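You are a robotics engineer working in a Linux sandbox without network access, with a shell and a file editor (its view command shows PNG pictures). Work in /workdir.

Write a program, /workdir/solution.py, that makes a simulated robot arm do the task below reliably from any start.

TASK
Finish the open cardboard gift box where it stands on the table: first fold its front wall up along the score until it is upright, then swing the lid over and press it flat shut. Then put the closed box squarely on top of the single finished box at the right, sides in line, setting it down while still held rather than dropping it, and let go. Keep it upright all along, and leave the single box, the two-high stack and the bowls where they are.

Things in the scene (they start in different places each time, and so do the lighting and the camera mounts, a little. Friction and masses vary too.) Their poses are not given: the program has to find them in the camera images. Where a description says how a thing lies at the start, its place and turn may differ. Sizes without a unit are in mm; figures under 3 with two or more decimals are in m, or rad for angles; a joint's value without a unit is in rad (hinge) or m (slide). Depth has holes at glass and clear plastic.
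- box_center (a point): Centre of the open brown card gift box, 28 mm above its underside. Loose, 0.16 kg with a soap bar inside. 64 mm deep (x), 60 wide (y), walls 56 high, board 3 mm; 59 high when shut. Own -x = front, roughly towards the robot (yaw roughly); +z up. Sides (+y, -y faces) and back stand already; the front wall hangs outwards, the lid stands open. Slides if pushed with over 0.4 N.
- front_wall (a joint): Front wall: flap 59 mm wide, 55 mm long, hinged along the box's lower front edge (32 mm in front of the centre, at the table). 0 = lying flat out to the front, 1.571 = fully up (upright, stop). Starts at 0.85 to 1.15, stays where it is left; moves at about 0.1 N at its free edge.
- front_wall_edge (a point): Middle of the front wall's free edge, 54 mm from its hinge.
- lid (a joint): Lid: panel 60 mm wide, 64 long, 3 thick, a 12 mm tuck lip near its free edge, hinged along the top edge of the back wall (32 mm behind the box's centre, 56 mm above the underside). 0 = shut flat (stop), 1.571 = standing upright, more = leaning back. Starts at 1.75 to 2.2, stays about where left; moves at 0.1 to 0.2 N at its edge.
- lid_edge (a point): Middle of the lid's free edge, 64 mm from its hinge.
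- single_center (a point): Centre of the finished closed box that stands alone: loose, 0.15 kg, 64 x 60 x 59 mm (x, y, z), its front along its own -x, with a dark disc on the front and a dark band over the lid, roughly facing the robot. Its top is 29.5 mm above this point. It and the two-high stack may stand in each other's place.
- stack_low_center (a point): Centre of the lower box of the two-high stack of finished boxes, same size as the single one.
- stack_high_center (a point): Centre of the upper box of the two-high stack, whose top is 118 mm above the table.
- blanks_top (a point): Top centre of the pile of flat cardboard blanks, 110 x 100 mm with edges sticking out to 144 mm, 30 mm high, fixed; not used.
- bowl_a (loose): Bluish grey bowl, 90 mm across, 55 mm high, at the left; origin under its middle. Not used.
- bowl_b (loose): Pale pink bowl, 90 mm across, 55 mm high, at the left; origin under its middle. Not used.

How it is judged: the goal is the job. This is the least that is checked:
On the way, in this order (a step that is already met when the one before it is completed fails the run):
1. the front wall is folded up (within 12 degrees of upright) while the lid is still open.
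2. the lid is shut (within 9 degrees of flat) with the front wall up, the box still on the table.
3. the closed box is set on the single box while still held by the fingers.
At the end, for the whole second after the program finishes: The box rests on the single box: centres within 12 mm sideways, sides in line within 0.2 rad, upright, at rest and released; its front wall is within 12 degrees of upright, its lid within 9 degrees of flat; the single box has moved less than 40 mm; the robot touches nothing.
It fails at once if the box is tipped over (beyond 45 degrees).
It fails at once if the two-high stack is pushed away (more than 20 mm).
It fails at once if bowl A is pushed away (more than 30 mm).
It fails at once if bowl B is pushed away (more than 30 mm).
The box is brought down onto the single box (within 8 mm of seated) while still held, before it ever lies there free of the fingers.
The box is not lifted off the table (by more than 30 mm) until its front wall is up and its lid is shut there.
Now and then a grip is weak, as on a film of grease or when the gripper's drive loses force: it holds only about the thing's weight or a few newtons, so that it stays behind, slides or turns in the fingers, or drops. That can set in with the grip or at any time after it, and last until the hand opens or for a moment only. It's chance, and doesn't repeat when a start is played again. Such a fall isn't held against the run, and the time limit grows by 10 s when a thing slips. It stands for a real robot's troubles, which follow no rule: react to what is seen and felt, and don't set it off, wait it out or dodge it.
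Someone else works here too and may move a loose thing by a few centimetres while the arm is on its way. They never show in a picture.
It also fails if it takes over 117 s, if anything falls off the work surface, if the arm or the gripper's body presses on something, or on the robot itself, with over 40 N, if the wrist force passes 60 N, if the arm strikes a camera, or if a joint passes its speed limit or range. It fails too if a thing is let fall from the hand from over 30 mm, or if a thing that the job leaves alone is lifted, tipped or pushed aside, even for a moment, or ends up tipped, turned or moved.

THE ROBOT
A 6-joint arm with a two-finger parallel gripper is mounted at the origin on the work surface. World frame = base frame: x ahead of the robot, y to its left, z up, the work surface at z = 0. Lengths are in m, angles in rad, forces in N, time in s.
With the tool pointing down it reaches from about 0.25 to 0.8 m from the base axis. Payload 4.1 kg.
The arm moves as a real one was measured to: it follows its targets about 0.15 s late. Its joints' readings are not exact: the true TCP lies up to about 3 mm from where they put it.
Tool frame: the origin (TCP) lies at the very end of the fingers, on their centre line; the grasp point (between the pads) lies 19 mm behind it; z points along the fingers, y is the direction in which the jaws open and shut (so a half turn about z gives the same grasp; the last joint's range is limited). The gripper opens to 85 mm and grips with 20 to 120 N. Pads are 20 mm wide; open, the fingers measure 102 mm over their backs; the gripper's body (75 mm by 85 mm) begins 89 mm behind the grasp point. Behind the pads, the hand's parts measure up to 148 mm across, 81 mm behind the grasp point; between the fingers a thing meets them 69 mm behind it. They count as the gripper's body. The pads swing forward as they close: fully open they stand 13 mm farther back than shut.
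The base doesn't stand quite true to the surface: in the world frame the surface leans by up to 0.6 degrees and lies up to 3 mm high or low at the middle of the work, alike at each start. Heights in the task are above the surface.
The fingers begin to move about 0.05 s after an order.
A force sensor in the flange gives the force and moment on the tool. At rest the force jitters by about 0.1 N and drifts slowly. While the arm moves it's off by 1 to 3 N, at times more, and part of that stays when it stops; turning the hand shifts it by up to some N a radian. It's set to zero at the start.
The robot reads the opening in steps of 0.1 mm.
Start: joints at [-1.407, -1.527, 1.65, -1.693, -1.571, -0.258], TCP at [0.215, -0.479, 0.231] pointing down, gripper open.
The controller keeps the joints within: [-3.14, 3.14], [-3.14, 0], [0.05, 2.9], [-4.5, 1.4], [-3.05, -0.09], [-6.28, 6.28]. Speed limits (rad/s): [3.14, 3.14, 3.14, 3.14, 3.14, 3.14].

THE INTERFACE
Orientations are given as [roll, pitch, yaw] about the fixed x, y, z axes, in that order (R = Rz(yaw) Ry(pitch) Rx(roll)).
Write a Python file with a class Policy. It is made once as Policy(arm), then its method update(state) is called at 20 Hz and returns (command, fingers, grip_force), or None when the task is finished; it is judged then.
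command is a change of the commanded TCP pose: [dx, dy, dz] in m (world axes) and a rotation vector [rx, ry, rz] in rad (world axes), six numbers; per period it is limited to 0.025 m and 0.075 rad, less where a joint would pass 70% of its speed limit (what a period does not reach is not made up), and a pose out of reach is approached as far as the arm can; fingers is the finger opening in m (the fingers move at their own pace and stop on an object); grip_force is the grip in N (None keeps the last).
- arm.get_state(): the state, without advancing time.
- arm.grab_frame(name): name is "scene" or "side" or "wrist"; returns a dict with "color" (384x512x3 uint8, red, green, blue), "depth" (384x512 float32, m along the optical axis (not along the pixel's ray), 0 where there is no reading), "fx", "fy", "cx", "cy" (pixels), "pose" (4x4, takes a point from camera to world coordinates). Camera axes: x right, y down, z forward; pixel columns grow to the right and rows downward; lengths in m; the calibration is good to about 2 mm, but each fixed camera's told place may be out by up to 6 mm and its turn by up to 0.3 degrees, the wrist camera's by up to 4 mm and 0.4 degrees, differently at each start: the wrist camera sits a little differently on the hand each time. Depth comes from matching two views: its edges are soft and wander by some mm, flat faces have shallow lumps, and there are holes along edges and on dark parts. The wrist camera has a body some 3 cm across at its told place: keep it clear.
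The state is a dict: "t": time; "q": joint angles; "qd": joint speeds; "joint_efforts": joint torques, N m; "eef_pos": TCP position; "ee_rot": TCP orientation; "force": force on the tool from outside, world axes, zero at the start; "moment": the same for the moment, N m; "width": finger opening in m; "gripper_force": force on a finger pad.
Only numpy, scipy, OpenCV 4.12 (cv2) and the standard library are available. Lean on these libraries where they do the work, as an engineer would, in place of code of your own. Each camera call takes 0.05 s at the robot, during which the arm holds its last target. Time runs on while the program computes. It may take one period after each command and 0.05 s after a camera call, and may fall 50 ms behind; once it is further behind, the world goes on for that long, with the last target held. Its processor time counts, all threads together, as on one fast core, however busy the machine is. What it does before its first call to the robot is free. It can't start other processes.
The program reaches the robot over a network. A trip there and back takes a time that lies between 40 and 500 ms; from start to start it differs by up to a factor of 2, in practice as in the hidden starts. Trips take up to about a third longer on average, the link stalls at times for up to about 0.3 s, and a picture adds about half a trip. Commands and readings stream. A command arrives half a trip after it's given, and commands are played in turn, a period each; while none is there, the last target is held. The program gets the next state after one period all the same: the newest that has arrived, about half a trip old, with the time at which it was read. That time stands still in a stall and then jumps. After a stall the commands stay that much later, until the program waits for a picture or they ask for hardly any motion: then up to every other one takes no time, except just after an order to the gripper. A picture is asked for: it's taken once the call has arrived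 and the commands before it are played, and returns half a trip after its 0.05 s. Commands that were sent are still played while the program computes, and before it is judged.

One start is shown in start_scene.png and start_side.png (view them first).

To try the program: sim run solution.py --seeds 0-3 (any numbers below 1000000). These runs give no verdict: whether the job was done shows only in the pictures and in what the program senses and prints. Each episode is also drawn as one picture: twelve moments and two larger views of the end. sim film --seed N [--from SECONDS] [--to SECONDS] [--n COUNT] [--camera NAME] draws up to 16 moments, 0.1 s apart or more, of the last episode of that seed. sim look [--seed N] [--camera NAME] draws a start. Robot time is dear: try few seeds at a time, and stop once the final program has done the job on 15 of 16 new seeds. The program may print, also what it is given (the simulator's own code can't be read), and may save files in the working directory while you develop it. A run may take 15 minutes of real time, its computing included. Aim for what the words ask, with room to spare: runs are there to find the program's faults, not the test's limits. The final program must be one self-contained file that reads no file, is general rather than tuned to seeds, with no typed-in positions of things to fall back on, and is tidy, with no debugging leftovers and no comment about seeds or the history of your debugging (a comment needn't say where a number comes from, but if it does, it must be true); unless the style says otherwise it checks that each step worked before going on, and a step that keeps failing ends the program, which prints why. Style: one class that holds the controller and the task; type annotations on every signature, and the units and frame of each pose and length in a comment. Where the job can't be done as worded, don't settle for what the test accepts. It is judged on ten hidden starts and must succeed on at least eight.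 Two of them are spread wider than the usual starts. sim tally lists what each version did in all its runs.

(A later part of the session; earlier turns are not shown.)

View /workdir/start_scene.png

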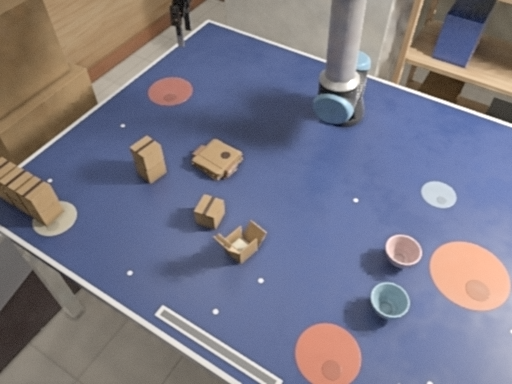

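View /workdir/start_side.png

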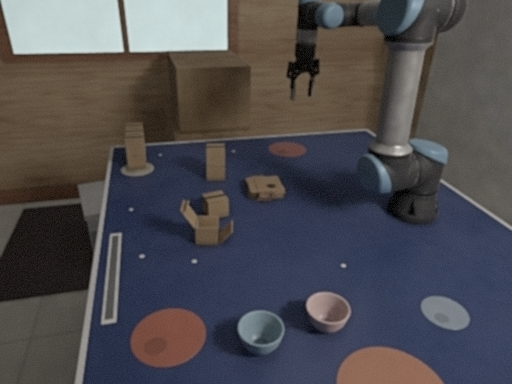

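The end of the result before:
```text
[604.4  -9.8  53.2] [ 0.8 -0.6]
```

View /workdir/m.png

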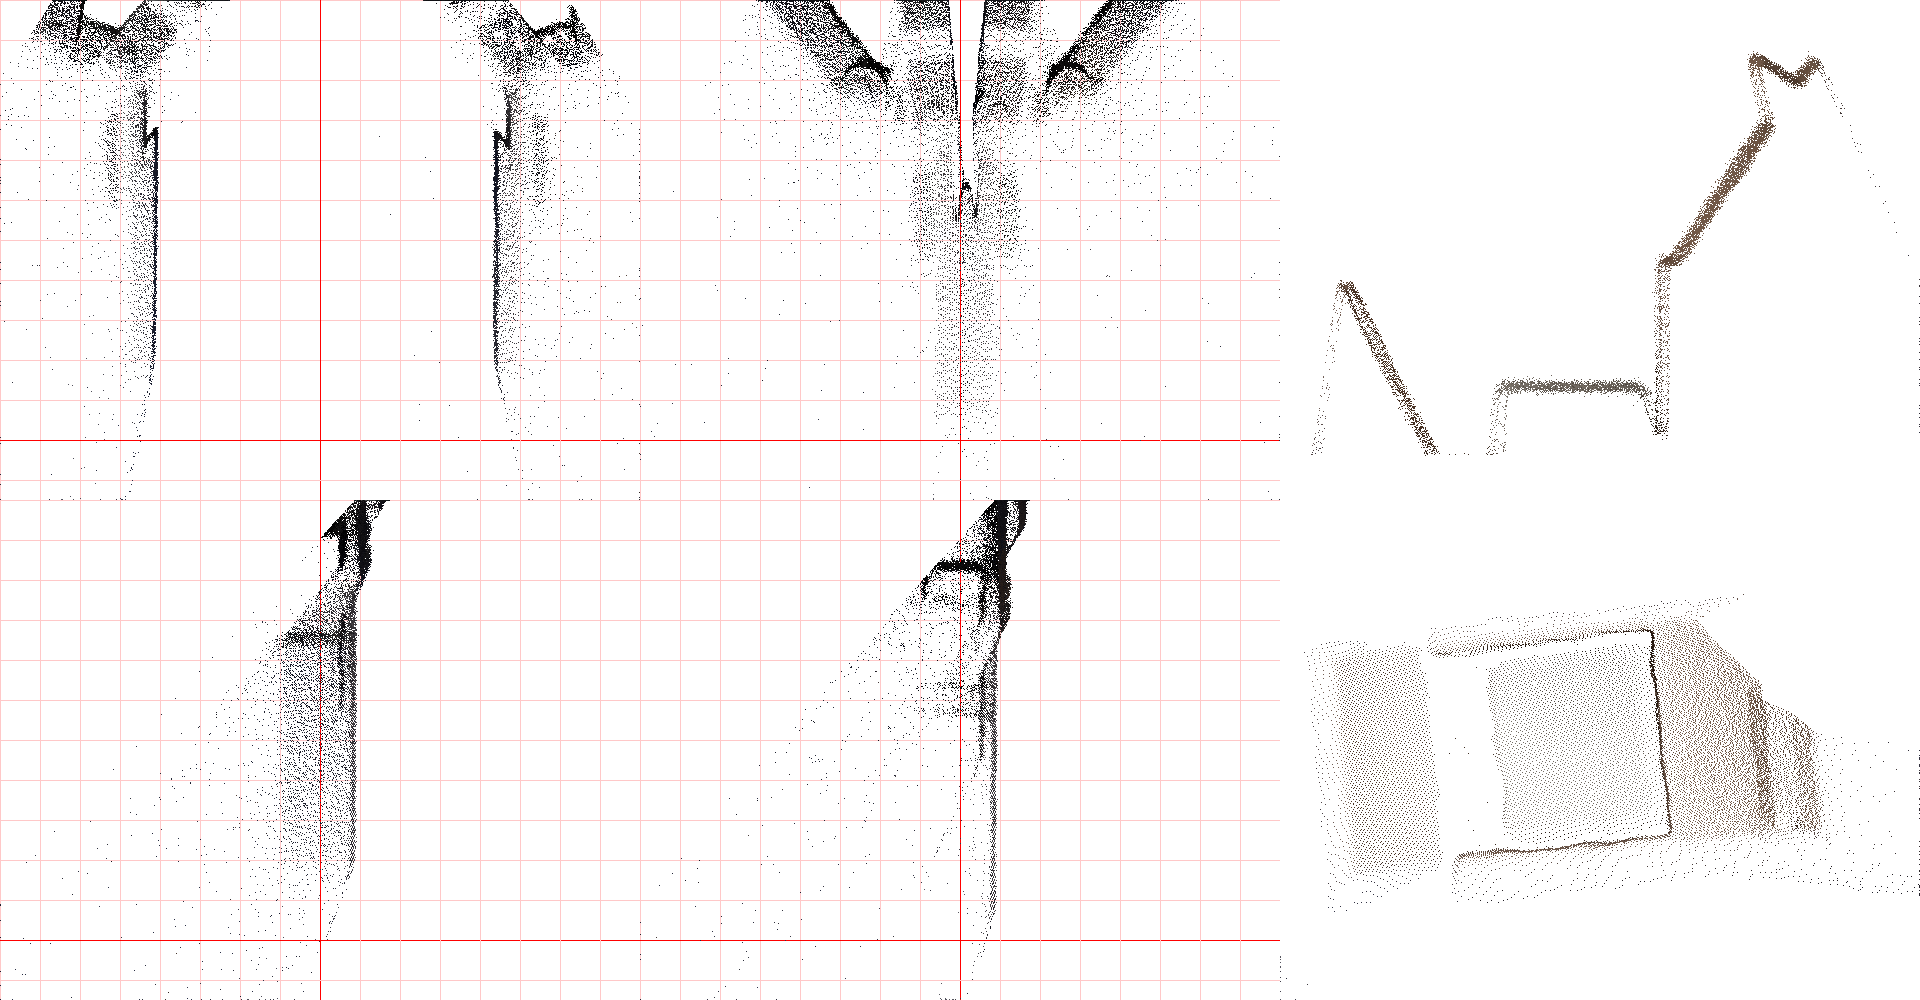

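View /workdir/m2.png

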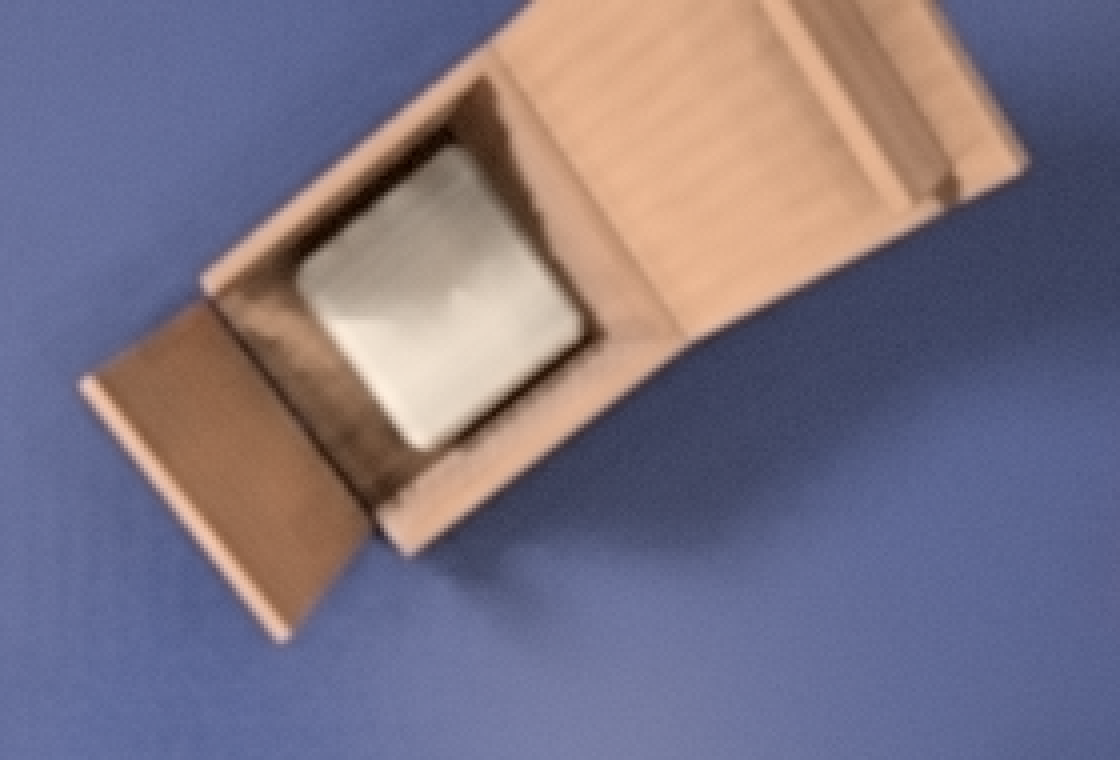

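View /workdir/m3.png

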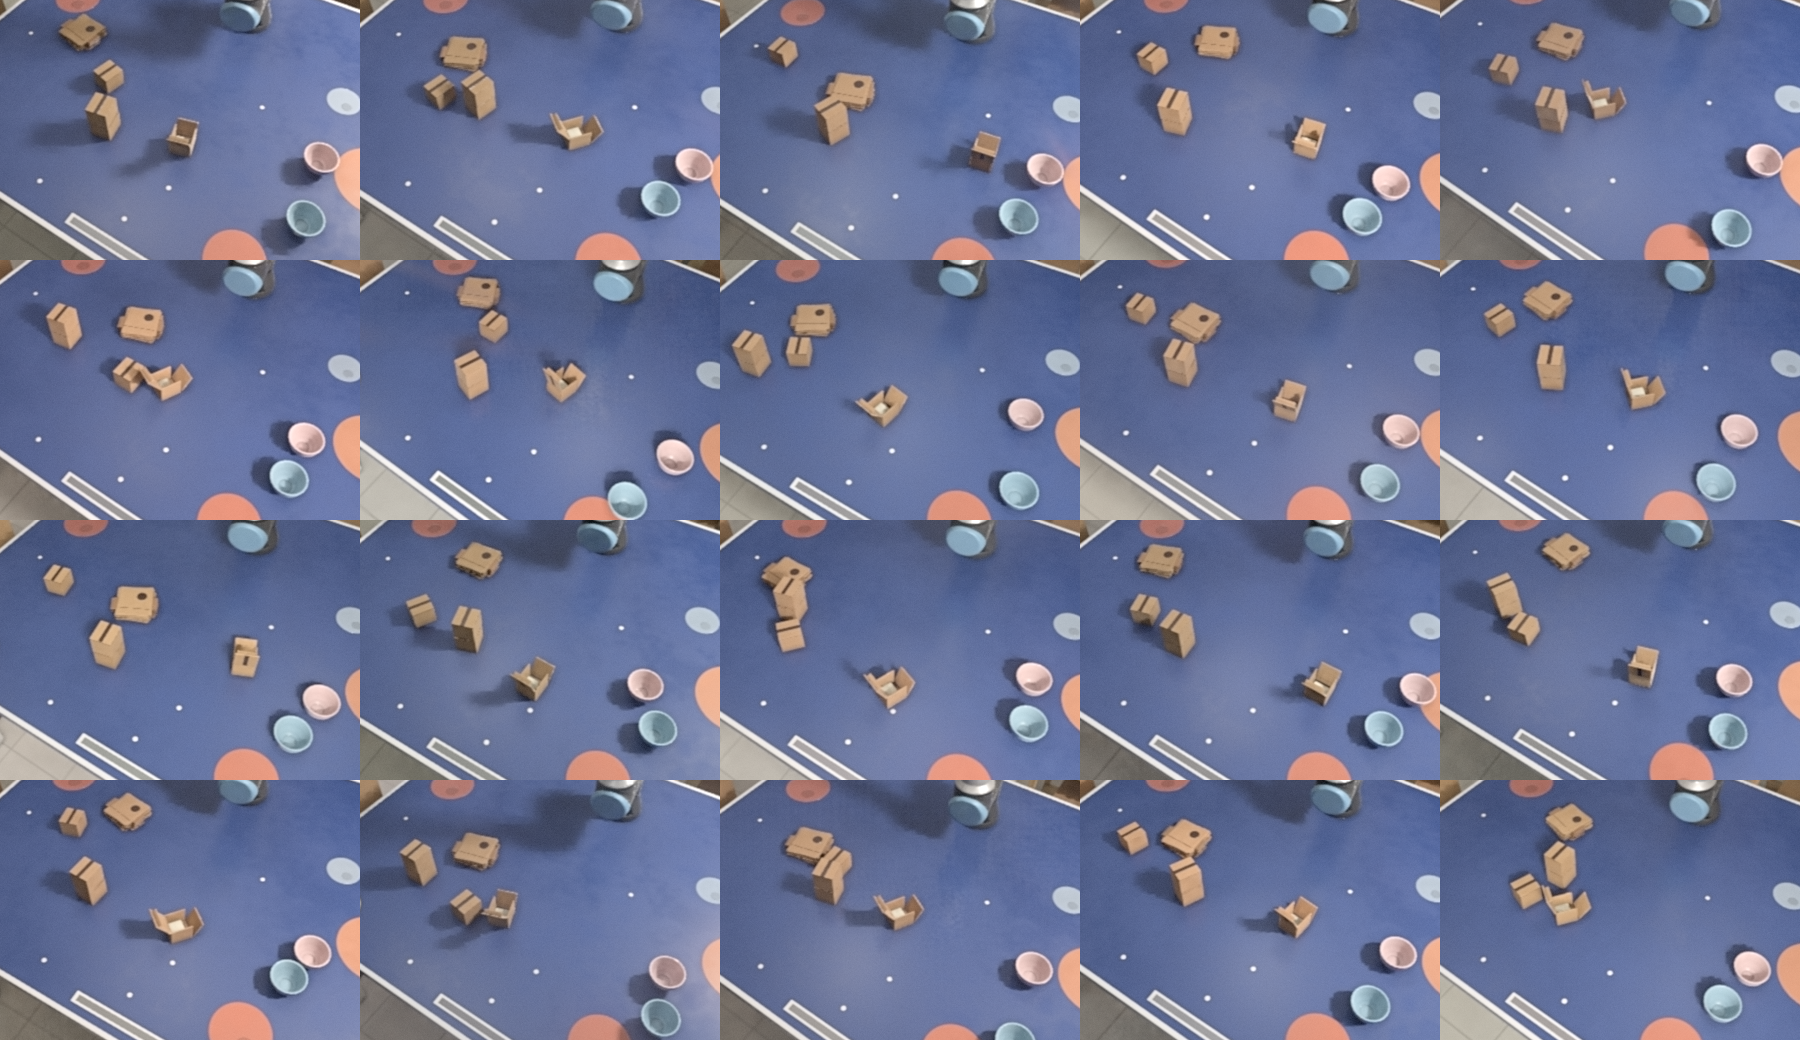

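```bash
cd /workdir; cat > solution.py <<'E'
"""Close an open cardboard gift box and set it on the single finished box.

Lengths are in m, angles in rad, forces in N and times in s throughout.

world frame  The robot's base frame: x ahead, y to the left, z up.
tool frame   Origin at the TCP, z along the fingers, y along the jaws, x towards the wrist
             camera. The tool always points down, so a position and a yaw give its pose.
box frame    Origin under the middle of a box, -x to its front, z up.
box state    [x, y, z, roll, pitch, yaw, wall, lid]: the box frame in the world frame,
             then the two hinge angles. Finished boxes have only the first six.
"""

from collections import Counter
from typing import Any, Generator, Optional, Sequence

import cv2
import numpy as np
from scipy import ndimage
from scipy.optimize import least_squares
from scipy.spatial import cKDTree
from scipy.spatial.transform import Rotation

Array = np.ndarray
Command = tuple[list[float], float, float]
Steps = Generator[Command, None, Any]
View = dict[str, Any]


class Policy:
    """Looks, does the next unfinished step of the job, and looks again to check it."""

    Z, ROLL, PITCH, YAW, WALL, LID = range(2, 8)  # indices into a box state

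    # The box (m, box frame).
    HALF_DEPTH = 0.032
    HALF_WIDTH = 0.030
    RIM = 0.056
    HEIGHT = 0.059
    BOARD = 0.003
    WALL_LENGTH = 0.055
    LID_LENGTH = 0.064
    CORNERS = np.array([[x, y, z] for x in (-1, 1) for y in (-1, 1) for z in (-1, 1)], float)

    # The robot.
    PERIOD = 0.05  # s
    REACH = (0.25, 0.80)  # m from the base axis
    OPEN = 0.085  # m between the pads
    SQUEEZE = 0.040  # m between the pads, ordered for a grip; reached only if the box is gone
    PAD_HALF = 0.010  # m, half a pad's width along tool x
    GRIP_FORCE = 30.0  # N

    # Heights (m above the table) and speeds.
    SURVEY_HEIGHT = 0.30  # TCP, for a wide view
    CLEAR_HEIGHT = 0.16  # TCP, clear of the stack and the open lid
    HOVER = 0.016  # m between the carried box and the top of the single one
    TRAVEL_SPEED = 0.25  # m/s, empty hand
    CARRY_SPEED = 0.12  # m/s
    NEAR_SPEED = 0.08  # m/s, between things
    PUSH_SPEED = 0.04  # m/s, moving a flap
    TOUCH_SPEED = 0.004  # m/s, feeling for contact
    TURN_SPEED = 0.8  # rad/s

    # What counts as done.
    WALL_TOLERANCE = 0.09  # rad from upright
    LID_TOLERANCE = 0.06  # rad from flat
    PLACE_TOLERANCE = (0.006, 0.09)  # m sideways, rad of yaw
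    MAX_TRIES = 5

    def __init__(self, arm: Any) -> None:
        self._arm = arm
        self._state = arm.get_state()
        self._target = np.array(self._state["eef_pos"], float)  # commanded TCP, m, world
        self._yaw = float(self._state["ee_rot"][2])  # commanded tool yaw, rad, world
        self._fingers = self.OPEN  # commanded opening, m
        self._camera_shift = np.zeros(3)  # correction of the wrist camera's place, m, tool
        self._table = 0.0  # height of the table under the work, m, world
        self._obstacles = np.zeros((0, 3))  # points on everything but the gift box, m, world
        self._box = np.zeros(8)  # box state of the gift box
        self._single = np.zeros(6)  # box state of the single finished box
        self._stack = np.zeros(6)  # box state of the stack's upper box
        self._steps = self._run()

    def update(self, state: dict[str, Any]) -> Optional[Command]:
        self._state = state
        return next(self._steps, None)

    # ------------------------------------------------------------------ the task

    def _run(self) -> Steps:
        try:
            yield from self._finish_and_stack()
            self._say("done: the closed box stands on the single box")
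        except RuntimeError as error:
            self._say(f"giving up: {error}")

    def _finish_and_stack(self) -> Steps:
        yield from self._survey()
        tries: Counter = Counter()
        pressed = set_down = False
        while True:
            view = yield from self._inspect()
            if set_down and not self._is_stacked(view):
                set_down = False
            if self._box[self.WALL] < np.pi / 2 - self.WALL_TOLERANCE:
                step = "fold the front wall"
            elif self._box[self.LID] > self.LID_TOLERANCE or not pressed:
                step = "shut the lid"
            elif not set_down:
                step = "stack the box"
            else:
                return
            tries[step] += 1
            if tries[step] > self.MAX_TRIES:
                raise RuntimeError(f"could not {step} in {self.MAX_TRIES} tries")
            self._say(f"{step}, try {tries[step]}")
            if step == "fold the front wall":
                yield from self._fold_wall()
            elif step == "shut the lid":
                pressed = yield from self._shut_lid()
            else:
                set_down = yield from self._stack_box()

    def _survey(self) -> Steps:
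        """Find the cardboard with the scene camera, then tell the things apart from above."""
        scene = self._view("scene")
        spots = self._tall_cardboard(scene)
        if len(spots) < 50:
            raise RuntimeError("the scene camera sees no boxes within reach")
        right, left = np.percentile(spots[:, 1], [2, 98])
        ahead = np.percentile(spots[:, 0], [2, 98]).mean()
        views = []
        for share in (0.2, 0.8):
            yield from self._move([ahead, right + share * (left - right), self.SURVEY_HEIGHT], 0.0)
            views.append((yield from self._look()))
        self._calibrate_camera(views)
        self._table = float(np.median(views[-1]["points"][views[-1]["table"], 2]))
        self._stack = self._find_finished(views, 2, "two-high stack")
        self._single = self._find_finished(views, 1, "single box")
        self._box = np.array([0.0, 0.0, self._table, 0.0, 0.0, 0.0, 1.0, 2.0])
        self._find_box(views, np.linspace(-1.2, 1.2, 9))
        for view in views:
            self._map_obstacles(view)

    def _inspect(self) -> Steps:
        """Measure the gift box from above with the hand open; returns the view."""
        yield from self._rise()
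        self._fingers = self.OPEN
        over = self._to_world(self._box, [-0.01, 0.0, 0.0])
        over[2] = max(self._table + self.CLEAR_HEIGHT, self._box[self.Z] + 0.11)
        yield from self._move(over, self._box[self.YAW])
        view = yield from self._look()
        box = self._locate(view, self._box, search=True)
        if box is None:
            self._say("the box is not where it was; looking from higher up")
            yield from self._move([*over[:2], self.SURVEY_HEIGHT])
            view = yield from self._look()
            self._find_box([view], self._box[self.YAW] + np.linspace(-0.6, 0.6, 5))
        else:
            self._box = box
        if self._tilt(self._box) > 0.35:
            raise RuntimeError("the box does not stand upright")
        self._map_obstacles(view)
        return view

    def _fold_wall(self) -> Steps:
        """Push the front wall upright with the side of the shut fingers."""
        overlap = 0.014  # m the fingertips reach below the free edge
        angles = np.linspace(self._box[self.WALL], np.pi / 2, 12)
        # TCP path, m, box frame. It rises with the free edge, so that nothing rubs.
        path = np.c_[
            -self.HALF_DEPTH - self.WALL_LENGTH * np.cos(angles) - self.PAD_HALF,
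            np.zeros_like(angles),
            self.WALL_LENGTH * np.sin(angles) - overlap,
        ]
        path = np.vstack([path[0] - [0.009, 0.0, 0.0], path, path[-1] + [0.002, 0.0, 0.0]])
        path = yield from self._approach_flap(path)
        if path is not None:
            yield from self._follow(path, self.PUSH_SPEED)
            yield from self._pause(0.3)
            back = self._rotation(self._box) @ [-0.012, 0.0, 0.0]
            yield from self._move(self._target + back, speed=self.NEAR_SPEED)
            self._box[self.WALL] = np.pi / 2

    def _shut_lid(self) -> Steps:
        """Swing the lid over with the shut fingers; returns whether it was pressed home."""
        overlap = 0.014  # m from the free edge to the fingertips' leading corner
        angles = np.linspace(max(self._box[self.LID], 0.2), 0.2, 30)
        along = np.c_[-np.cos(angles), np.sin(angles)]
        outward = np.c_[np.sin(angles), np.cos(angles)]
        # While the lid leans back the fingers' side carries its edge; past upright their
        # leading corner rides on its outer face. Both as (x, z) from the hinge, m, box frame.
        side = self.LID_LENGTH * along + self.BOARD * outward - [0.0, overlap]
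        face = (self.LID_LENGTH - overlap) * along + self.BOARD * outward
        corner = np.where(angles[:, None] > np.pi / 2, side, face)
        path = np.c_[
            self.HALF_DEPTH + corner[:, 0] + self.PAD_HALF,
            np.zeros_like(angles),
            self.RIM + corner[:, 1],
        ]
        gap = [0.009, 0.0, 0.0] if angles[0] > 1.0 else [0.004, 0.0, 0.010]
        path = yield from self._approach_flap(np.vstack([path[0] + gap, path]))
        if path is None:
            return False
        yield from self._follow(path, self.PUSH_SPEED)
        pressed = yield from self._touch_down(self._box[self.Z] + self.HEIGHT - 0.008)
        self._box[self.LID] = 0.0
        return pressed

    def _approach_flap(self, path: Array) -> Steps:
        """Lower the shut fingers to the start of a TCP path (m, box frame), shifted sideways
        if a neighbour is in the way. Returns it in the world frame, or None if the box moved."""
        yaw = self._box[self.YAW]
        shifts = (0.0, 0.010, -0.010, 0.020, -0.020)
        paths = [self._to_world(self._box, path + [0.0, shift, 0.0]) for shift in shifts]
        path = paths[self._roomiest([(option[0], 0.0) for option in paths], yaw)]
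        self._fingers = 0.0
        yield from self._move([*path[0, :2], self._target[2]], yaw)
        yield from self._wait_for_fingers()
        yield from self._move(path[0], speed=self.NEAR_SPEED)
        return path if (yield from self._box_stayed()) else None

    def _box_stayed(self) -> Steps:
        """Look once more just before touching the box; returns whether it is still there."""
        view = yield from self._look()
        box = self._locate(view, self._box, free=(0, 1, self.YAW))
        if box is not None and self._is_near(box, self._box, (0.004, 0.08)):
            return True
        self._say("the box has been moved")
        return False

    def _stack_box(self) -> Steps:
        """Pick the box up, carry it and set it down; returns whether it was set down held."""
        opening = yield from self._grip()
        if opening is None:
            return False
        lift = self._box[self.Z] + 0.012
        start = self._box.copy()
        placed = (yield from self._carry_to([*self._box[:2], lift])) and (yield from self._check_hold())
        if placed:
            placed = yield from self._place()
        if not placed and self._is_holding():
            yield from self._put_back(start)
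        yield from self._release(opening)
        return placed

    def _grip(self) -> Steps:
        """Grip the box by its sides; returns the opening (m) used, or None if there is no grip."""
        options = [
            (self._to_world(self._box, [shift, 0.0, height]), opening)
            for height in (0.010, 0.026)
            for shift in (0.0, 0.012, -0.012)
            for opening in (0.080, 0.074, 0.069)
        ]
        grasp, opening = options[self._roomiest(options, self._box[self.YAW])]
        self._fingers = opening
        yield from self._move([*grasp[:2], self._target[2]], self._box[self.YAW])
        yield from self._move([*grasp[:2], self._box[self.Z] + self.HEIGHT + 0.008])
        if not (yield from self._box_stayed()):
            return None
        yield from self._move(grasp, speed=self.NEAR_SPEED)
        yield from self._settle()
        self._fingers = self.SQUEEZE
        yield from self._wait_for_fingers()
        if self._is_holding():
            return opening
        self._say(f"no grip: the fingers stopped at {self._state['width'] * 1000:.0f} mm")
        yield from self._release(opening)
        return None

    def _place(self) -> Steps:
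        """Bring the held box over the single one and down; returns whether that worked."""
        for _ in range(3):
            route = self._plan_route()
            if not (yield from self._carry_to([*self._box[:2], route[0, 2]])):
                return False
            for point in route:
                if not (yield from self._carry_to(point, self._single[self.YAW])):
                    return False
            view = yield from self._check_hold()
            if view is None:
                return False
            single = self._locate(view, self._single, search=True)
            if single is None:
                single = yield from self._refind_single()
            stayed = self._is_near(single, self._single, (0.015, 0.3))
            self._single = single
            if not stayed:
                self._say("the single box has been moved")
                continue
            top = self._single[self.Z] + self.HEIGHT
            for height in (self._box[self.Z], top + self.HOVER):
                if not (yield from self._carry_to([*single[:2], height], single[self.YAW])):
                    return False
            view = yield from self._check_hold()
            if view is None:
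                return False
            single = self._locate(view, self._single, free=(0, 1, self.YAW))
            if single is None or not self._is_near(single, self._single, (0.005, 0.1)):
                self._say("the single box is not under the hand")
                continue
            yield from self._carry_to([*self._single[:2], top + 0.004], self._single[self.YAW])
            landed = yield from self._touch_down(self._target[2] - 0.010)
            self._box[self.Z] = top
            return landed and self._is_holding()
        return False

    def _refind_single(self) -> Steps:
        """Look for the single box from higher up; returns its box state."""
        spot = self._to_world(self._single, [-0.09, 0.0, self.CLEAR_HEIGHT])
        yield from self._carry_to([*self._box[:2], spot[2]])
        yield from self._carry_to(spot)
        single = self._locate((yield from self._look()), self._single, search=True)
        if single is None:
            raise RuntimeError("the single box is not to be found")
        return single

    def _check_hold(self) -> Steps:
        """Measure the box in the hand; returns the view, or None if the box has slipped."""
        view = yield from self._look()
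        box = self._locate(view, self._box, free=range(6), search=True)
        if box is None or not self._is_holding():
            self._say("the box has left the fingers")
            return None
        sunk = self._box[self.Z] - box[self.Z]
        self._box = box
        if sunk > 0.004 or self._tilt(box) > 0.07:
            self._say(f"the box slipped {sunk * 1000:.0f} mm and leans {self._tilt(box):.2f} rad")
            return None
        return view

    def _put_back(self, start: Array) -> Steps:
        """Set a slipping box down on what is under it, ready for a fresh grip."""
        floor = self._table
        offset = np.linalg.norm(self._box[:2] - self._single[:2])
        if offset < 0.025:
            floor = self._single[self.Z] + self.HEIGHT
        if self._box[self.Z] > floor + 0.005:
            yield from self._carry_to([*self._box[:2], floor + 0.005])
        yield from self._touch_down(self._target[2] - 0.008)
        self._box[self.Z : self.YAW] = floor, 0.0, 0.0

    def _release(self, opening: float) -> Steps:
        """Open the fingers to `opening` (m) and lift them clear of the box."""
        self._fingers = opening
        yield from self._wait_for_fingers()
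        clear = max(self._box[self.Z] + self.HEIGHT + 0.010, self._target[2])
        yield from self._move([*self._target[:2], clear], speed=self.NEAR_SPEED)

    def _is_stacked(self, view: View) -> bool:
        single = self._locate(view, self._single, free=(0, 1, self.YAW))
        if single is not None:
            self._single = single
        seated = abs(self._box[self.Z] - self._single[self.Z] - self.HEIGHT) < 0.005
        return seated and self._is_near(self._box, self._single, self.PLACE_TOLERANCE)

    def _is_holding(self) -> bool:
        return abs(self._state["width"] - 2 * self.HALF_WIDTH) < 0.005

    def _say(self, text: str) -> None:
        print(f"[{self._state['t']:5.1f} s] {text}")

    # ------------------------------------------------------------------ keeping clear

    def _map_obstacles(self, view: View) -> None:
        """Forget obstacle points the view sees through, and add the things it does see."""
        column, row, depth = self._project(view, self._obstacles)
        seen = ndimage.map_coordinates(view["depth"], [row, column], order=0)
        kept = self._obstacles[seen < depth + 0.010]
        points = view["points"][view["smooth"]][::5]
        height = points[:, 2] - self._table
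        points = points[(height > 0.018) & (height < 0.135)]
        points = np.vstack([points, kept])
        points = points[np.unique(np.round(points / 0.004), axis=0, return_index=True)[1]]
        inside = np.abs(self._to_box(self._box, points) - [0.0, 0.0, 0.034]) < [0.040, 0.038, 0.036]
        on_box = self._surface_distance(self._box, points, view["pose"][:3, 3]) < 0.010
        self._obstacles = points[~(on_box | inside.all(axis=1))]

    def _room(self, tcp: Array, yaw: float, opening: float) -> float:
        """Sideways gap (m) between the obstacles and the hand at a TCP (m, world)."""
        local = np.abs((self._obstacles - tcp) @ Rotation.from_euler("z", yaw).as_matrix())[:, :2]
        # Fingertips, fingers, knuckles and body: height over the TCP, half x, half y (m, tool).
        sections = (
            (0.000, self.PAD_HALF, opening / 2 + 0.009),
            (0.045, 0.014, opening / 2 + 0.016),
            (0.085, 0.020, max(opening / 2 + 0.032, 0.060)),
            (0.105, 0.040, 0.045),
        )
        room = 1.0
        for height, half_x, half_y in sections:
            level = local[self._obstacles[:, 2] > tcp[2] + height - 0.004]
            gaps = np.linalg.norm(np.maximum(level - [half_x, half_y], 0.0), axis=1)
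            room = min(room, gaps.min(initial=1.0))
        return room

    def _roomiest(self, options: Sequence[tuple[Array, float]], yaw: float) -> int:
        """Index of the first (TCP in m, world; opening in m) with ample room, or the most."""
        rooms = np.minimum([self._room(tcp, yaw, opening) for tcp, opening in options], 0.012)
        if rooms.max() < 0.002:
            raise RuntimeError("there is no room for the fingers beside the box")
        return int(np.argmax(rooms))

    def _plan_route(self) -> Array:
        """Two points (m, world) for the held box's underside: a way round the stack, and a
        spot beside the single box from which the wrist camera sees it."""
        height = self._single[self.Z] + self.HEIGHT + self.HOVER
        radius = 0.047  # m, of a circle round the box and the fingers
        start, goal = self._box[:2], self._single[:2]
        is_tall = self._obstacles[:, 2] > height - 0.008
        tall = cKDTree(np.vstack([self._obstacles[is_tall, :2], self._stack[:2]]))
        anything = cKDTree(self._obstacles[:, :2])
        bearings = np.linspace(-1.75, 1.75, 11)
        spots = goal - 0.09 * np.c_[np.cos(bearings + self._single[self.YAW]),
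                                    np.sin(bearings + self._single[self.YAW])]
        grid = np.mgrid[-0.2:0.21:0.04, -0.2:0.21:0.04].reshape(2, -1).T
        vias = (start + goal) / 2 + grid
        distance = np.linalg.norm(vias, axis=1)
        vias = vias[(distance > self.REACH[0] + 0.08) & (distance < self.REACH[1] - 0.03)]
        routes = np.array([[start, via, spot, goal] for via in vias for spot in spots])
        legs = np.diff(routes, axis=1)
        samples = routes[:, :-1, None] + legs[:, :, None] * np.linspace(0, 1, 12)[:, None]
        tall_gap = tall.query(samples)[0] - radius
        low_gap = anything.query(samples[:, :2])[0] - radius
        lengths = np.linalg.norm(legs, axis=2)
        # Short, well away from the stack, and over bare table in case the box falls.
        cost = (
            (lengths * (1 + np.mean((np.maximum(0.06 - tall_gap, 0) / 0.015) ** 2, axis=2))).sum(axis=1)
            + (lengths[:, :2] * np.mean(low_gap < 0.005, axis=2)).sum(axis=1)
            + 0.15 * (low_gap[:, 1, -1] < 0.005)
            + 0.02 * np.tile(bearings**2, len(vias))
        )
        best = int(np.argmin(cost))
        if tall_gap[best].min() < 0.004:
            height += self.HEIGHT
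        return np.c_[routes[best, 1:3], [height, height]]

    # ------------------------------------------------------------------ moving

    def _command(self, shift: Sequence[float] = (0.0, 0.0, 0.0), turn: float = 0.0) -> Command:
        """One period's change of the TCP: `shift` (m, world) and `turn` (rad, about world z)."""
        self._target = self._target + shift
        self._yaw += turn
        return [*map(float, shift), 0.0, 0.0, float(turn)], self._fingers, self.GRIP_FORCE

    def _follow(self, path: Array, speed: float, yaw: Optional[float] = None) -> Steps:
        """Move the TCP along points (m, world), easing in and out, turning to `yaw` (world)."""
        path = np.vstack([self._target, path])
        run = np.r_[0.0, np.cumsum(np.linalg.norm(np.diff(path, axis=0), axis=1))]
        first_yaw = self._yaw
        turn = 0.0 if yaw is None else yaw - first_yaw
        duration = max(run[-1] / speed, abs(turn) / self.TURN_SPEED) + min(0.35, 40 * run[-1])
        count = int(duration / self.PERIOD) + 1
        for time in np.arange(1, count + 1) / count:
            share = time * time * (3 - 2 * time)
            point = np.array([np.interp(share * run[-1], run, axis) for axis in path.T])
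            yield self._command(point - self._target, first_yaw + share * turn - self._yaw)

    def _move(self, point: Sequence[float], yaw: Optional[float] = None,
              speed: float = TRAVEL_SPEED) -> Steps:
        """Move the TCP straight to a point (m, world)."""
        yield from self._follow(np.array([point], float), speed, yaw)

    def _rise(self) -> Steps:
        height = self._table + self.CLEAR_HEIGHT
        if self._target[2] < height:
            yield from self._move([*self._target[:2], height])

    def _carry_to(self, point: Sequence[float], yaw: Optional[float] = None) -> Steps:
        """Move the held box's origin to a point (m, world) and turn it to `yaw` (world).
        Stops if the fingers lose it; returns whether they still have it."""
        turn = 0.0 if yaw is None else yaw - self._box[self.YAW]
        grip = self._box[:3] - self._target
        first_yaw, first_box_yaw = self._yaw, self._box[self.YAW]
        goal = np.asarray(point) - Rotation.from_euler("z", turn).apply(grip)
        for command in self._move(goal, first_yaw + turn, self.CARRY_SPEED):
            yield command
            turned = self._yaw - first_yaw
            self._box[:3] = self._target + Rotation.from_euler("z", turned).apply(grip)
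            self._box[self.YAW] = first_box_yaw + turned
            if not self._is_holding():
                self._say("the box has left the fingers")
                return False
        return True

    def _touch_down(self, lowest: float) -> Steps:
        """Lower the TCP slowly until it meets resistance or reaches the height `lowest`
        (m, world); returns whether it met resistance."""
        yield from self._settle()
        forces = []
        for _ in range(4):
            forces.append(self._state["force"][2])
            yield self._command()
        rest = np.mean(forces)
        waited = 0.0
        while waited < 1.0:
            if self._state["force"][2] - rest > 3.0:
                touched = self._state["eef_pos"][2]
                yield from self._move([*self._target[:2], touched], speed=self.NEAR_SPEED)
                return True
            if self._target[2] > lowest:
                yield self._command([0.0, 0.0, -self.TOUCH_SPEED * self.PERIOD])
            else:
                waited += self.PERIOD
                yield self._command()
        return False

    def _pause(self, duration: float) -> Steps:
        for _ in range(round(duration / self.PERIOD)):
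            yield self._command()

    def _settle(self) -> Steps:
        """Wait until the arm reports that it stands at its target."""
        for _ in range(round(2.5 / self.PERIOD)):
            yield self._command()
            error = np.linalg.norm(self._state["eef_pos"] - self._target)
            if error < 0.001 and np.abs(self._state["qd"]).max() < 0.015:
                return
        if error > 0.005:
            raise RuntimeError(f"the arm stays {error * 1000:.0f} mm short of its target")

    def _wait_for_fingers(self) -> Steps:
        """Wait until the fingers have the ordered opening, or have stopped on the box."""
        still, width = 0, self._state["width"]
        for _ in range(round(2.5 / self.PERIOD)):
            yield self._command()
            gripping = self._fingers == self.SQUEEZE and self._is_holding()
            still = still + 1 if gripping and abs(self._state["width"] - width) < 0.0003 else 0
            width = self._state["width"]
            if still >= 6 or abs(width - self._fingers) < 0.0015:
                return

    # ------------------------------------------------------------------ seeing

    def _look(self) -> Steps:
        """Come to rest and take a wrist picture; returns the view."""
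        yield from self._settle()
        return self._view("wrist")

    def _view(self, camera: str) -> View:
        """A frame, plus its "points" (m, world), the "tool" rotation and pixel masks."""
        view = dict(self._arm.grab_frame(camera))
        self._state = self._arm.get_state()
        view["tool"] = Rotation.from_euler("xyz", self._state["ee_rot"]).as_matrix()
        view["tcp"] = np.array(self._state["eef_pos"])
        view["pose"] = pose = np.array(view["pose"], float)
        if camera == "wrist":
            pose[:3, 3] += view["tool"] @ self._camera_shift
        raw = view["depth"]
        view["depth"] = depth = cv2.medianBlur(raw, 3)
        row, column = np.indices(depth.shape)
        view["points"] = self._unproject(view, column, row, depth)
        height = view["points"][..., 2] - self._table

        square = np.ones((3, 3), np.uint8)
        spread = cv2.morphologyEx(depth, cv2.MORPH_GRADIENT, square)
        view["smooth"] = (raw > 0) & (depth > 0) & (spread < 0.025 * depth)

        red, _, blue = cv2.split(cv2.GaussianBlur(view["color"].astype(np.float32), (3, 3), 0.6))
        warmth = (red - blue) / (red + blue + 20.0)  # cardboard is warm, the table is cold
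        view["card"] = (warmth > 0.11) & view["smooth"]
        view["table"] = (warmth < -0.06) & view["smooth"] & (np.abs(height) < 0.012)

        # Outline: where cardboard ends against the table, each with a rough place in space.
        warm = (warmth > 0.0).astype(np.uint8)
        rim = warm > cv2.erode(warm, cv2.getStructuringElement(cv2.MORPH_CROSS, (3, 3)))
        rim &= cv2.dilate(warmth, np.ones((5, 5), np.uint8)) > 0.11
        rim &= cv2.dilate(view["table"].astype(np.uint8), np.ones((11, 11), np.uint8)) > 0
        nearest = cv2.erode(np.where(depth > 0, depth, np.float32(9.0)), np.ones((7, 7), np.uint8))
        view["outline"] = np.c_[column[rim], row[rim]].astype(float)
        view["outline_points"] = self._unproject(view, column[rim], row[rim], nearest[rim])
        return view

    def _calibrate_camera(self, views: Sequence[View]) -> None:
        """Correct the wrist camera's told place by where it sees the open fingers."""
        view = views[-1]
        points = (view["points"][view["depth"] > 0] - view["tcp"]) @ view["tool"]  # m, tool
        points = points[(points[:, 2] > -0.050) & (points[:, 2] < -0.025)]
        sides, pads = [], []
        for finger in (points[points[:, 1] < 0], points[points[:, 1] > 0]):
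            if len(finger) < 100:
                raise RuntimeError("the wrist camera does not see the fingers")
            sides.append(np.percentile(finger[:, 0], 90))
            pads.append(np.percentile(np.abs(finger[:, 1]), 20))
        self._camera_shift = np.array([self.PAD_HALF - np.mean(sides), (pads[0] - pads[1]) / 2, 0.0])
        for view in views:
            shift = view["tool"] @ self._camera_shift
            view["pose"][:3, 3] += shift
            view["points"] += shift
            view["outline_points"] += shift

    def _tall_cardboard(self, view: View) -> Array:
        """Cardboard points (m, world) within reach that are as high as a box's parts can be."""
        points = view["points"][view["card"]]
        height = points[:, 2] - self._table
        distance = np.linalg.norm(points[:, :2], axis=1)
        return points[(height > 0.042) & (height < 0.130)
                      & (distance > self.REACH[0]) & (distance < self.REACH[1])]

    def _find_finished(self, views: Sequence[View], level: int, name: str) -> Array:
        """Box state of the finished box whose flat top is `level` boxes above the table."""
        cell = 0.003  # m
        top = self._table + level * self.HEIGHT
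        found = []
        for view in views:
            points = view["points"][view["smooth"]]
            points = points[(np.abs(points[:, 2] - top) < 0.006)
                            & (np.linalg.norm(points[:, :2], axis=1) < self.REACH[1])]
            # Seen from above, only a whole top survives an opening by a 30 mm square.
            plan = np.zeros((int(2 * self.REACH[1] / cell) + 1,) * 2, np.uint8)
            plan[tuple(((points[:, :2] + self.REACH[1]) / cell).astype(int).T)] = 1
            plan = cv2.morphologyEx(plan, cv2.MORPH_CLOSE, np.ones((3, 3), np.uint8))
            plan = cv2.morphologyEx(plan, cv2.MORPH_OPEN, np.ones((11, 11), np.uint8))
            count, _, _, middles = cv2.connectedComponentsWithStats(plan)
            for middle in middles[1:count, ::-1] * cell - self.REACH[1]:
                found.append((np.linalg.norm(middle - view["tcp"][:2]), middle, view))
        for _, middle, view in sorted(found, key=lambda item: item[0]):
            guess = np.array([*middle, top - self.HEIGHT, 0.0, 0.0, 0.0])
            box = self._locate(view, guess, search=True, yaws=np.linspace(-0.6, 0.6, 5))
            if box is not None:
                box[self.YAW] = self._band_yaw(view, box)
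                box = self._locate(view, box)
            if box is not None:
                return box
        raise RuntimeError(f"the {name} is not to be found")

    def _band_yaw(self, view: View, box: Array) -> float:
        """Of a finished box's two axes, the yaw (world) of the one its dark band runs along."""
        line = np.linspace(-0.025, 0.025, 21)[:, None]
        brightness = []
        for axis in np.eye(3)[:2]:
            column, row, _ = self._project(view, self._to_world(box, line * axis + [0, 0, self.HEIGHT]))
            brightness.append(ndimage.map_coordinates(view["color"][..., 0], [row, column], order=0).mean())
        yaw = box[self.YAW] + np.pi / 2 * int(np.argmin(brightness))
        return (yaw + np.pi / 2) % np.pi - np.pi / 2

    def _find_box(self, views: Sequence[View], yaws: Array) -> None:
        """Find the gift box as the cardboard that is neither the single box nor the stack."""
        found = []
        for view in views:
            points = self._tall_cardboard(view)
            for other in (self._single, self._stack):
                local = self._to_box(other, points)
                points = points[(np.abs(local[:, :2]).max(axis=1) > 0.042) | (local[:, 2] > 0.068)]
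            if len(points) > 100:
                points = points[:: len(points) // 400 + 1]
                groups = cKDTree(points[:, :2]).query_ball_point(points[:, :2], 0.07)
                group = points[max(groups, key=len)]
                found.append((np.linalg.norm(group[:, :2].mean(axis=0) - view["tcp"][:2]), group, view))
        for _, group, view in sorted(found, key=lambda item: item[0]):
            guess = self._box.copy()
            guess[:2] = (group[:, :2].min(axis=0) + group[:, :2].max(axis=0)) / 2
            guess[self.Z : self.YAW] = self._table, 0.0, 0.0
            if guess[self.LID] < 0.5:
                guess[self.Z] = np.median(group[:, 2]) - self.HEIGHT
            box = self._locate(view, guess, search=True, yaws=yaws)
            if box is not None:
                self._box = box
                return
        raise RuntimeError("the gift box is not to be found")

    def _locate(self, view: View, guess: Array, free: Optional[Sequence[int]] = None,
                search: bool = False, yaws: Optional[Array] = None) -> Optional[Array]:
        """Fit a box state to the view's depth and outline; None if it does not match them.

        `free` lists the entries to fit. With `search` the box may be some cm from `guess`,
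        at any of `yaws` (world), and with its hinges at any angle."""
        if free is None:
            free = range(8) if len(guess) == 8 else (0, 1, self.Z, self.YAW)
        free = list(free)
        eye = view["pose"][:3, 3]
        points = view["points"][view["card"]]
        points = points[np.linalg.norm(points[:, :2] - guess[:2], axis=1) < 0.13]
        points = points[:: len(points) // 2500 + 1]
        state = self._search(points, eye, guess, free, yaws) if search else guess.copy()

        def misfit(values: Array) -> Array:
            trial = state.copy()
            trial[free] = values
            return np.r_[self._surface_distance(trial, near, eye),
                         2.0 * self._outline_distance(trial, view, outline),
                         0.01 * (values - state[free])]

        for gate, scale in ((0.015, 0.004), (0.008, 0.0012)):
            near = points[self._surface_distance(state, points, eye) < gate]
            near = near[:: len(near) // 450 + 1]
            outline = view["outline"][
                self._surface_distance(state, view["outline_points"], eye) < gate + 0.004]
            outline = outline[:: len(outline) // 200 + 1]
            if len(near) < 20 or len(outline) < 20:
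                return None
            fit = least_squares(misfit, state[free], loss="cauchy", f_scale=scale, max_nfev=12,
                                x_scale=[0.03 if index <= self.Z else 1.0 for index in free], ftol=1e-3)
            state[free] = fit.x
        depth_match = np.mean(self._surface_distance(state, near, eye) < 0.003)
        outline_match = np.mean(np.abs(self._outline_distance(state, view, outline)) < 0.002)
        self._last = depth_match, outline_match, len(near), len(outline)
        return state if depth_match > 0.7 and outline_match > 0.65 else None

    def _search(self, points: Array, eye: Array, guess: Array, free: Sequence[int],
                yaws: Optional[Array]) -> Array:
        """The box state on a coarse grid round `guess` that explains most points (m, world)."""
        points = points[:: len(points) // 350 + 1]

        def cost(state: Array) -> float:
            return float(np.sum(np.minimum(self._surface_distance(state, points, eye), 0.008) ** 2))

        def best(state: Array, indices: Sequence[int], values: Array) -> Array:
            trials = np.tile(state, (len(values) + 1, 1))
            trials[1:, indices] = np.reshape(values, (len(values), -1))
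            return min(trials, key=cost)

        if yaws is None:
            yaws = guess[self.YAW] + np.array([0.0, -0.3, 0.3])
        steps = np.linspace(-0.048, 0.048, 9)
        grid = [(guess[0] + x, guess[1] + y, yaw) for x in steps for y in steps for yaw in yaws]
        state = best(guess, [0, 1, self.YAW], np.array(grid))
        if self.LID in free:
            state = best(state, [self.LID], np.arange(0.0, 2.9, 0.1))
            state = best(state, [self.WALL], np.arange(np.pi / 2, 0.0, -0.1))
        return state

    # ------------------------------------------------------------------ box geometry

    def _boards(self, state: Array) -> tuple[Array, Array, Array]:
        """The cuboids of a box: centres (m, world), rotations (world) and half sizes (m)."""
        depth, width, rim, half = self.HALF_DEPTH, self.HALF_WIDTH, self.RIM, self.BOARD / 2
        # Each as (hinge, turn about y, centre from the hinge, half size), box frame.
        if len(state) == 6:
            boards = [((0, 0, 0), 0.0, (0, 0, self.HEIGHT / 2), (depth, width, self.HEIGHT / 2))]
        else:
            wall, lid = state[self.WALL] - np.pi / 2, state[self.LID]
            boards = [
                ((0, 0, 0), 0.0, (0, 0, half), (depth, width, half)),
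                ((0, 0, 0), 0.0, (0, width - half, rim / 2), (depth, half, rim / 2)),
                ((0, 0, 0), 0.0, (0, half - width, rim / 2), (depth, half, rim / 2)),
                ((0, 0, 0), 0.0, (depth - half, 0, rim / 2), (half, width, rim / 2)),
                ((-depth, 0, 0), wall, (half, 0, self.WALL_LENGTH / 2), (half, 0.0295, self.WALL_LENGTH / 2)),
                ((depth, 0, rim), lid, (-depth, 0, half), (depth, width, half)),
                ((depth, 0, rim), lid, (-0.054, 0, -0.006), (half, 0.026, 0.006)),
            ]
        hinges, turns, centres, halves = (np.array(column, float) for column in zip(*boards))
        turned = Rotation.from_rotvec(np.outer(turns, [0.0, 1.0, 0.0])).as_matrix()
        rotation = self._rotation(state)
        centres = hinges + np.einsum("bij,bj->bi", turned, centres)
        return state[:3] + centres @ rotation.T, rotation @ turned, halves

    def _surface_distance(self, state: Array, points: Array, eye: Array) -> Array:
        """Distance (m) from points (m, world) to the box faces that face `eye` (m, world)."""
        centres, rotations, halves = self._boards(state)
        local = rotations.transpose(0, 2, 1) @ (points.T - centres[:, :, None])
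        facing = np.sign(np.einsum("bij,bi->bj", rotations, eye - centres)) * halves
        beyond = np.maximum(np.abs(local) - halves[:, :, None], 0.0) ** 2
        squares = beyond.sum(axis=1, keepdims=True) - beyond + (local - facing[:, :, None]) ** 2
        return np.sqrt(np.maximum(squares.min(axis=(0, 1)), 0.0))

    def _outline_distance(self, state: Array, view: View, pixels: Array) -> Array:
        """Signed distance (m, at the box's range) from edge pixels to the box's outline."""
        centres, rotations, halves = self._boards(state)
        corners = centres[:, None] + (self.CORNERS * halves[:, None]) @ rotations.transpose(0, 2, 1)
        column, row, depth = self._project(view, corners)
        distance = np.full(len(pixels), np.inf)
        for polygon in np.stack([column, row], axis=-1):
            hull = polygon[cv2.convexHull(polygon.astype(np.float32), returnPoints=False)[:, 0]]
            normals = (np.roll(hull, -1, axis=0) - hull)[:, ::-1] * [1.0, -1.0]
            normals /= np.linalg.norm(normals, axis=1, keepdims=True)
            outside = pixels @ normals.T - np.sum(hull * normals, axis=1)
            distance = np.minimum(distance, outside.max(axis=1))
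        return (distance + 0.5) * depth.mean() / view["fx"]  # edge pixels lie half a pixel inside

    def _rotation(self, state: Array) -> Array:
        return Rotation.from_euler("xyz", state[self.ROLL : self.WALL]).as_matrix()

    def _tilt(self, state: Array) -> float:
        return float(np.hypot(state[self.ROLL], state[self.PITCH]))

    def _to_world(self, state: Array, points: Any) -> Array:
        """Points (m) from the box frame to the world frame."""
        return state[:3] + np.asarray(points, float) @ self._rotation(state).T

    def _to_box(self, state: Array, points: Array) -> Array:
        """Points (m) from the world frame to the box frame."""
        return (points - state[:3]) @ self._rotation(state)

    def _is_near(self, one: Array, other: Array, tolerance: tuple[float, float]) -> bool:
        """Whether two box states agree within (m sideways, rad of yaw)."""
        return bool(np.linalg.norm(one[:2] - other[:2]) < tolerance[0]
                    and abs(one[self.YAW] - other[self.YAW]) < tolerance[1])

    @staticmethod
    def _project(view: View, points: Array) -> tuple[Array, Array, Array]:
        """Pixel column, pixel row and depth (m) of points (m, world)."""
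        x, y, depth = np.moveaxis((points - view["pose"][:3, 3]) @ view["pose"][:3, :3], -1, 0)
        return view["cx"] + view["fx"] * x / depth, view["cy"] + view["fy"] * y / depth, depth

    @staticmethod
    def _unproject(view: View, column: Array, row: Array, depth: Array) -> Array:
        """Points (m, world) of pixels at a depth (m)."""
        x, y = (column - view["cx"]) / view["fx"] * depth, (row - view["cy"]) / view["fy"] * depth
        return np.stack([x, y, depth], axis=-1) @ view["pose"][:3, :3].T + view["pose"][:3, 3]
E
cat > dev/off.py <<'E'
import sys,pickle,glob,time,cv2,numpy as np
sys.path.insert(0,'/workdir')
from solution import Policy
np.set_printoptions(precision=4,suppress=True,linewidth=200)
class Arm:
    def __init__(s,st): s.st=st
    def get_state(s): return s.st
    def grab_frame(s,n): return s.f
def draw(P,view,states,k=2):
    im=cv2.resize(view['color'][...,::-1],None,fx=k,fy=k)
    for u,v in view['outline']: im[int(v*k+k/2),int(u*k+k/2)]=(0,255,255)
    for st in states:
        if st is None: continue
        c,r,h=P._boards(st)
        co=c[:,None]+(P.CORNERS*h[:,None])@r.transpose(0,2,1)
        u,v,_=P._project(view,co)
        for b in range(len(c)):
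            for i in range(8):
                for j in (1,2,4):
                    if not i&j: cv2.line(im,tuple(int((a[b,i]+.5)*k*16-8) for a in (u,v)),tuple(int((a[b,i|j]+.5)*k*16-8) for a in (u,v)),(0,200,0),1,cv2.LINE_AA,4)
    return im
if __name__=='__main__':
    L=pickle.load(open(glob.glob('dev/probe_*.pkl')[0],'rb'))
    a=Arm(L[0]['st']);P=Policy(a);ims=[]
    a.f=L[0]['scene'];v=P._view('scene');s=P._tall_cardboard(v);print(len(s),np.percentile(s,[2,98],axis=0))
    for i in (0,1,2):
        a.f=L[i]['wrist'];a.st=L[i]['st'];P._camera_shift=np.zeros(3);t=time.time();v=P._view('wrist');print(time.time()-t);P._calibrate_camera([v]);print(P._camera_shift)
    P._single=P._stack=np.array([5.,0,0,0,0,0])
    for i in (2,3):
        a.f=L[i]['wrist'];a.st=L[i]['st'];v=P._view('wrist');P._table=float(np.median(v["points"][v["table"], 2]));print(P._table)
        t=time.time();b=P._locate(v,np.array([.6,0,0,0,0,0,1,2]),search=True,yaws=np.linspace(-1.2,1.2,9));print(b,P._last,time.time()-t)
        ims.append(draw(P,v,[b],4)[:800,750:1900])
    cv2.imwrite('m.png',np.vstack(ims))
E
python3 dev/off.py
```

View /workdir/m.png

```text
1190 [[ 0.5314 -0.3778  0.0436]
 [ 0.6463  0.026   0.1171]]
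0.009940147399902344
[ 0.0015 -0.0013  0.    ]
0.007254123687744141
[ 0.0014 -0.0013  0.    ]
0.005162477493286133
[ 0.0016 -0.0013  0.    ]
0.0013515405614797915
[ 0.5916  0.0044  0.0017  0.0048  0.0095 -0.5679  1.0747  2.1564] (np.float64(0.9878048780487805), np.float64(0.8162162162162162), 410, 185) 0.1351635456085205
0.001398807138804803
[ 0.5921  0.0044  0.0015  0.0027  0.0087 -0.5714  1.0762  2.1562] (np.float64(0.9897435897435898), np.float64(0.9714285714285714), 390, 140) 0.12652063369750977
```

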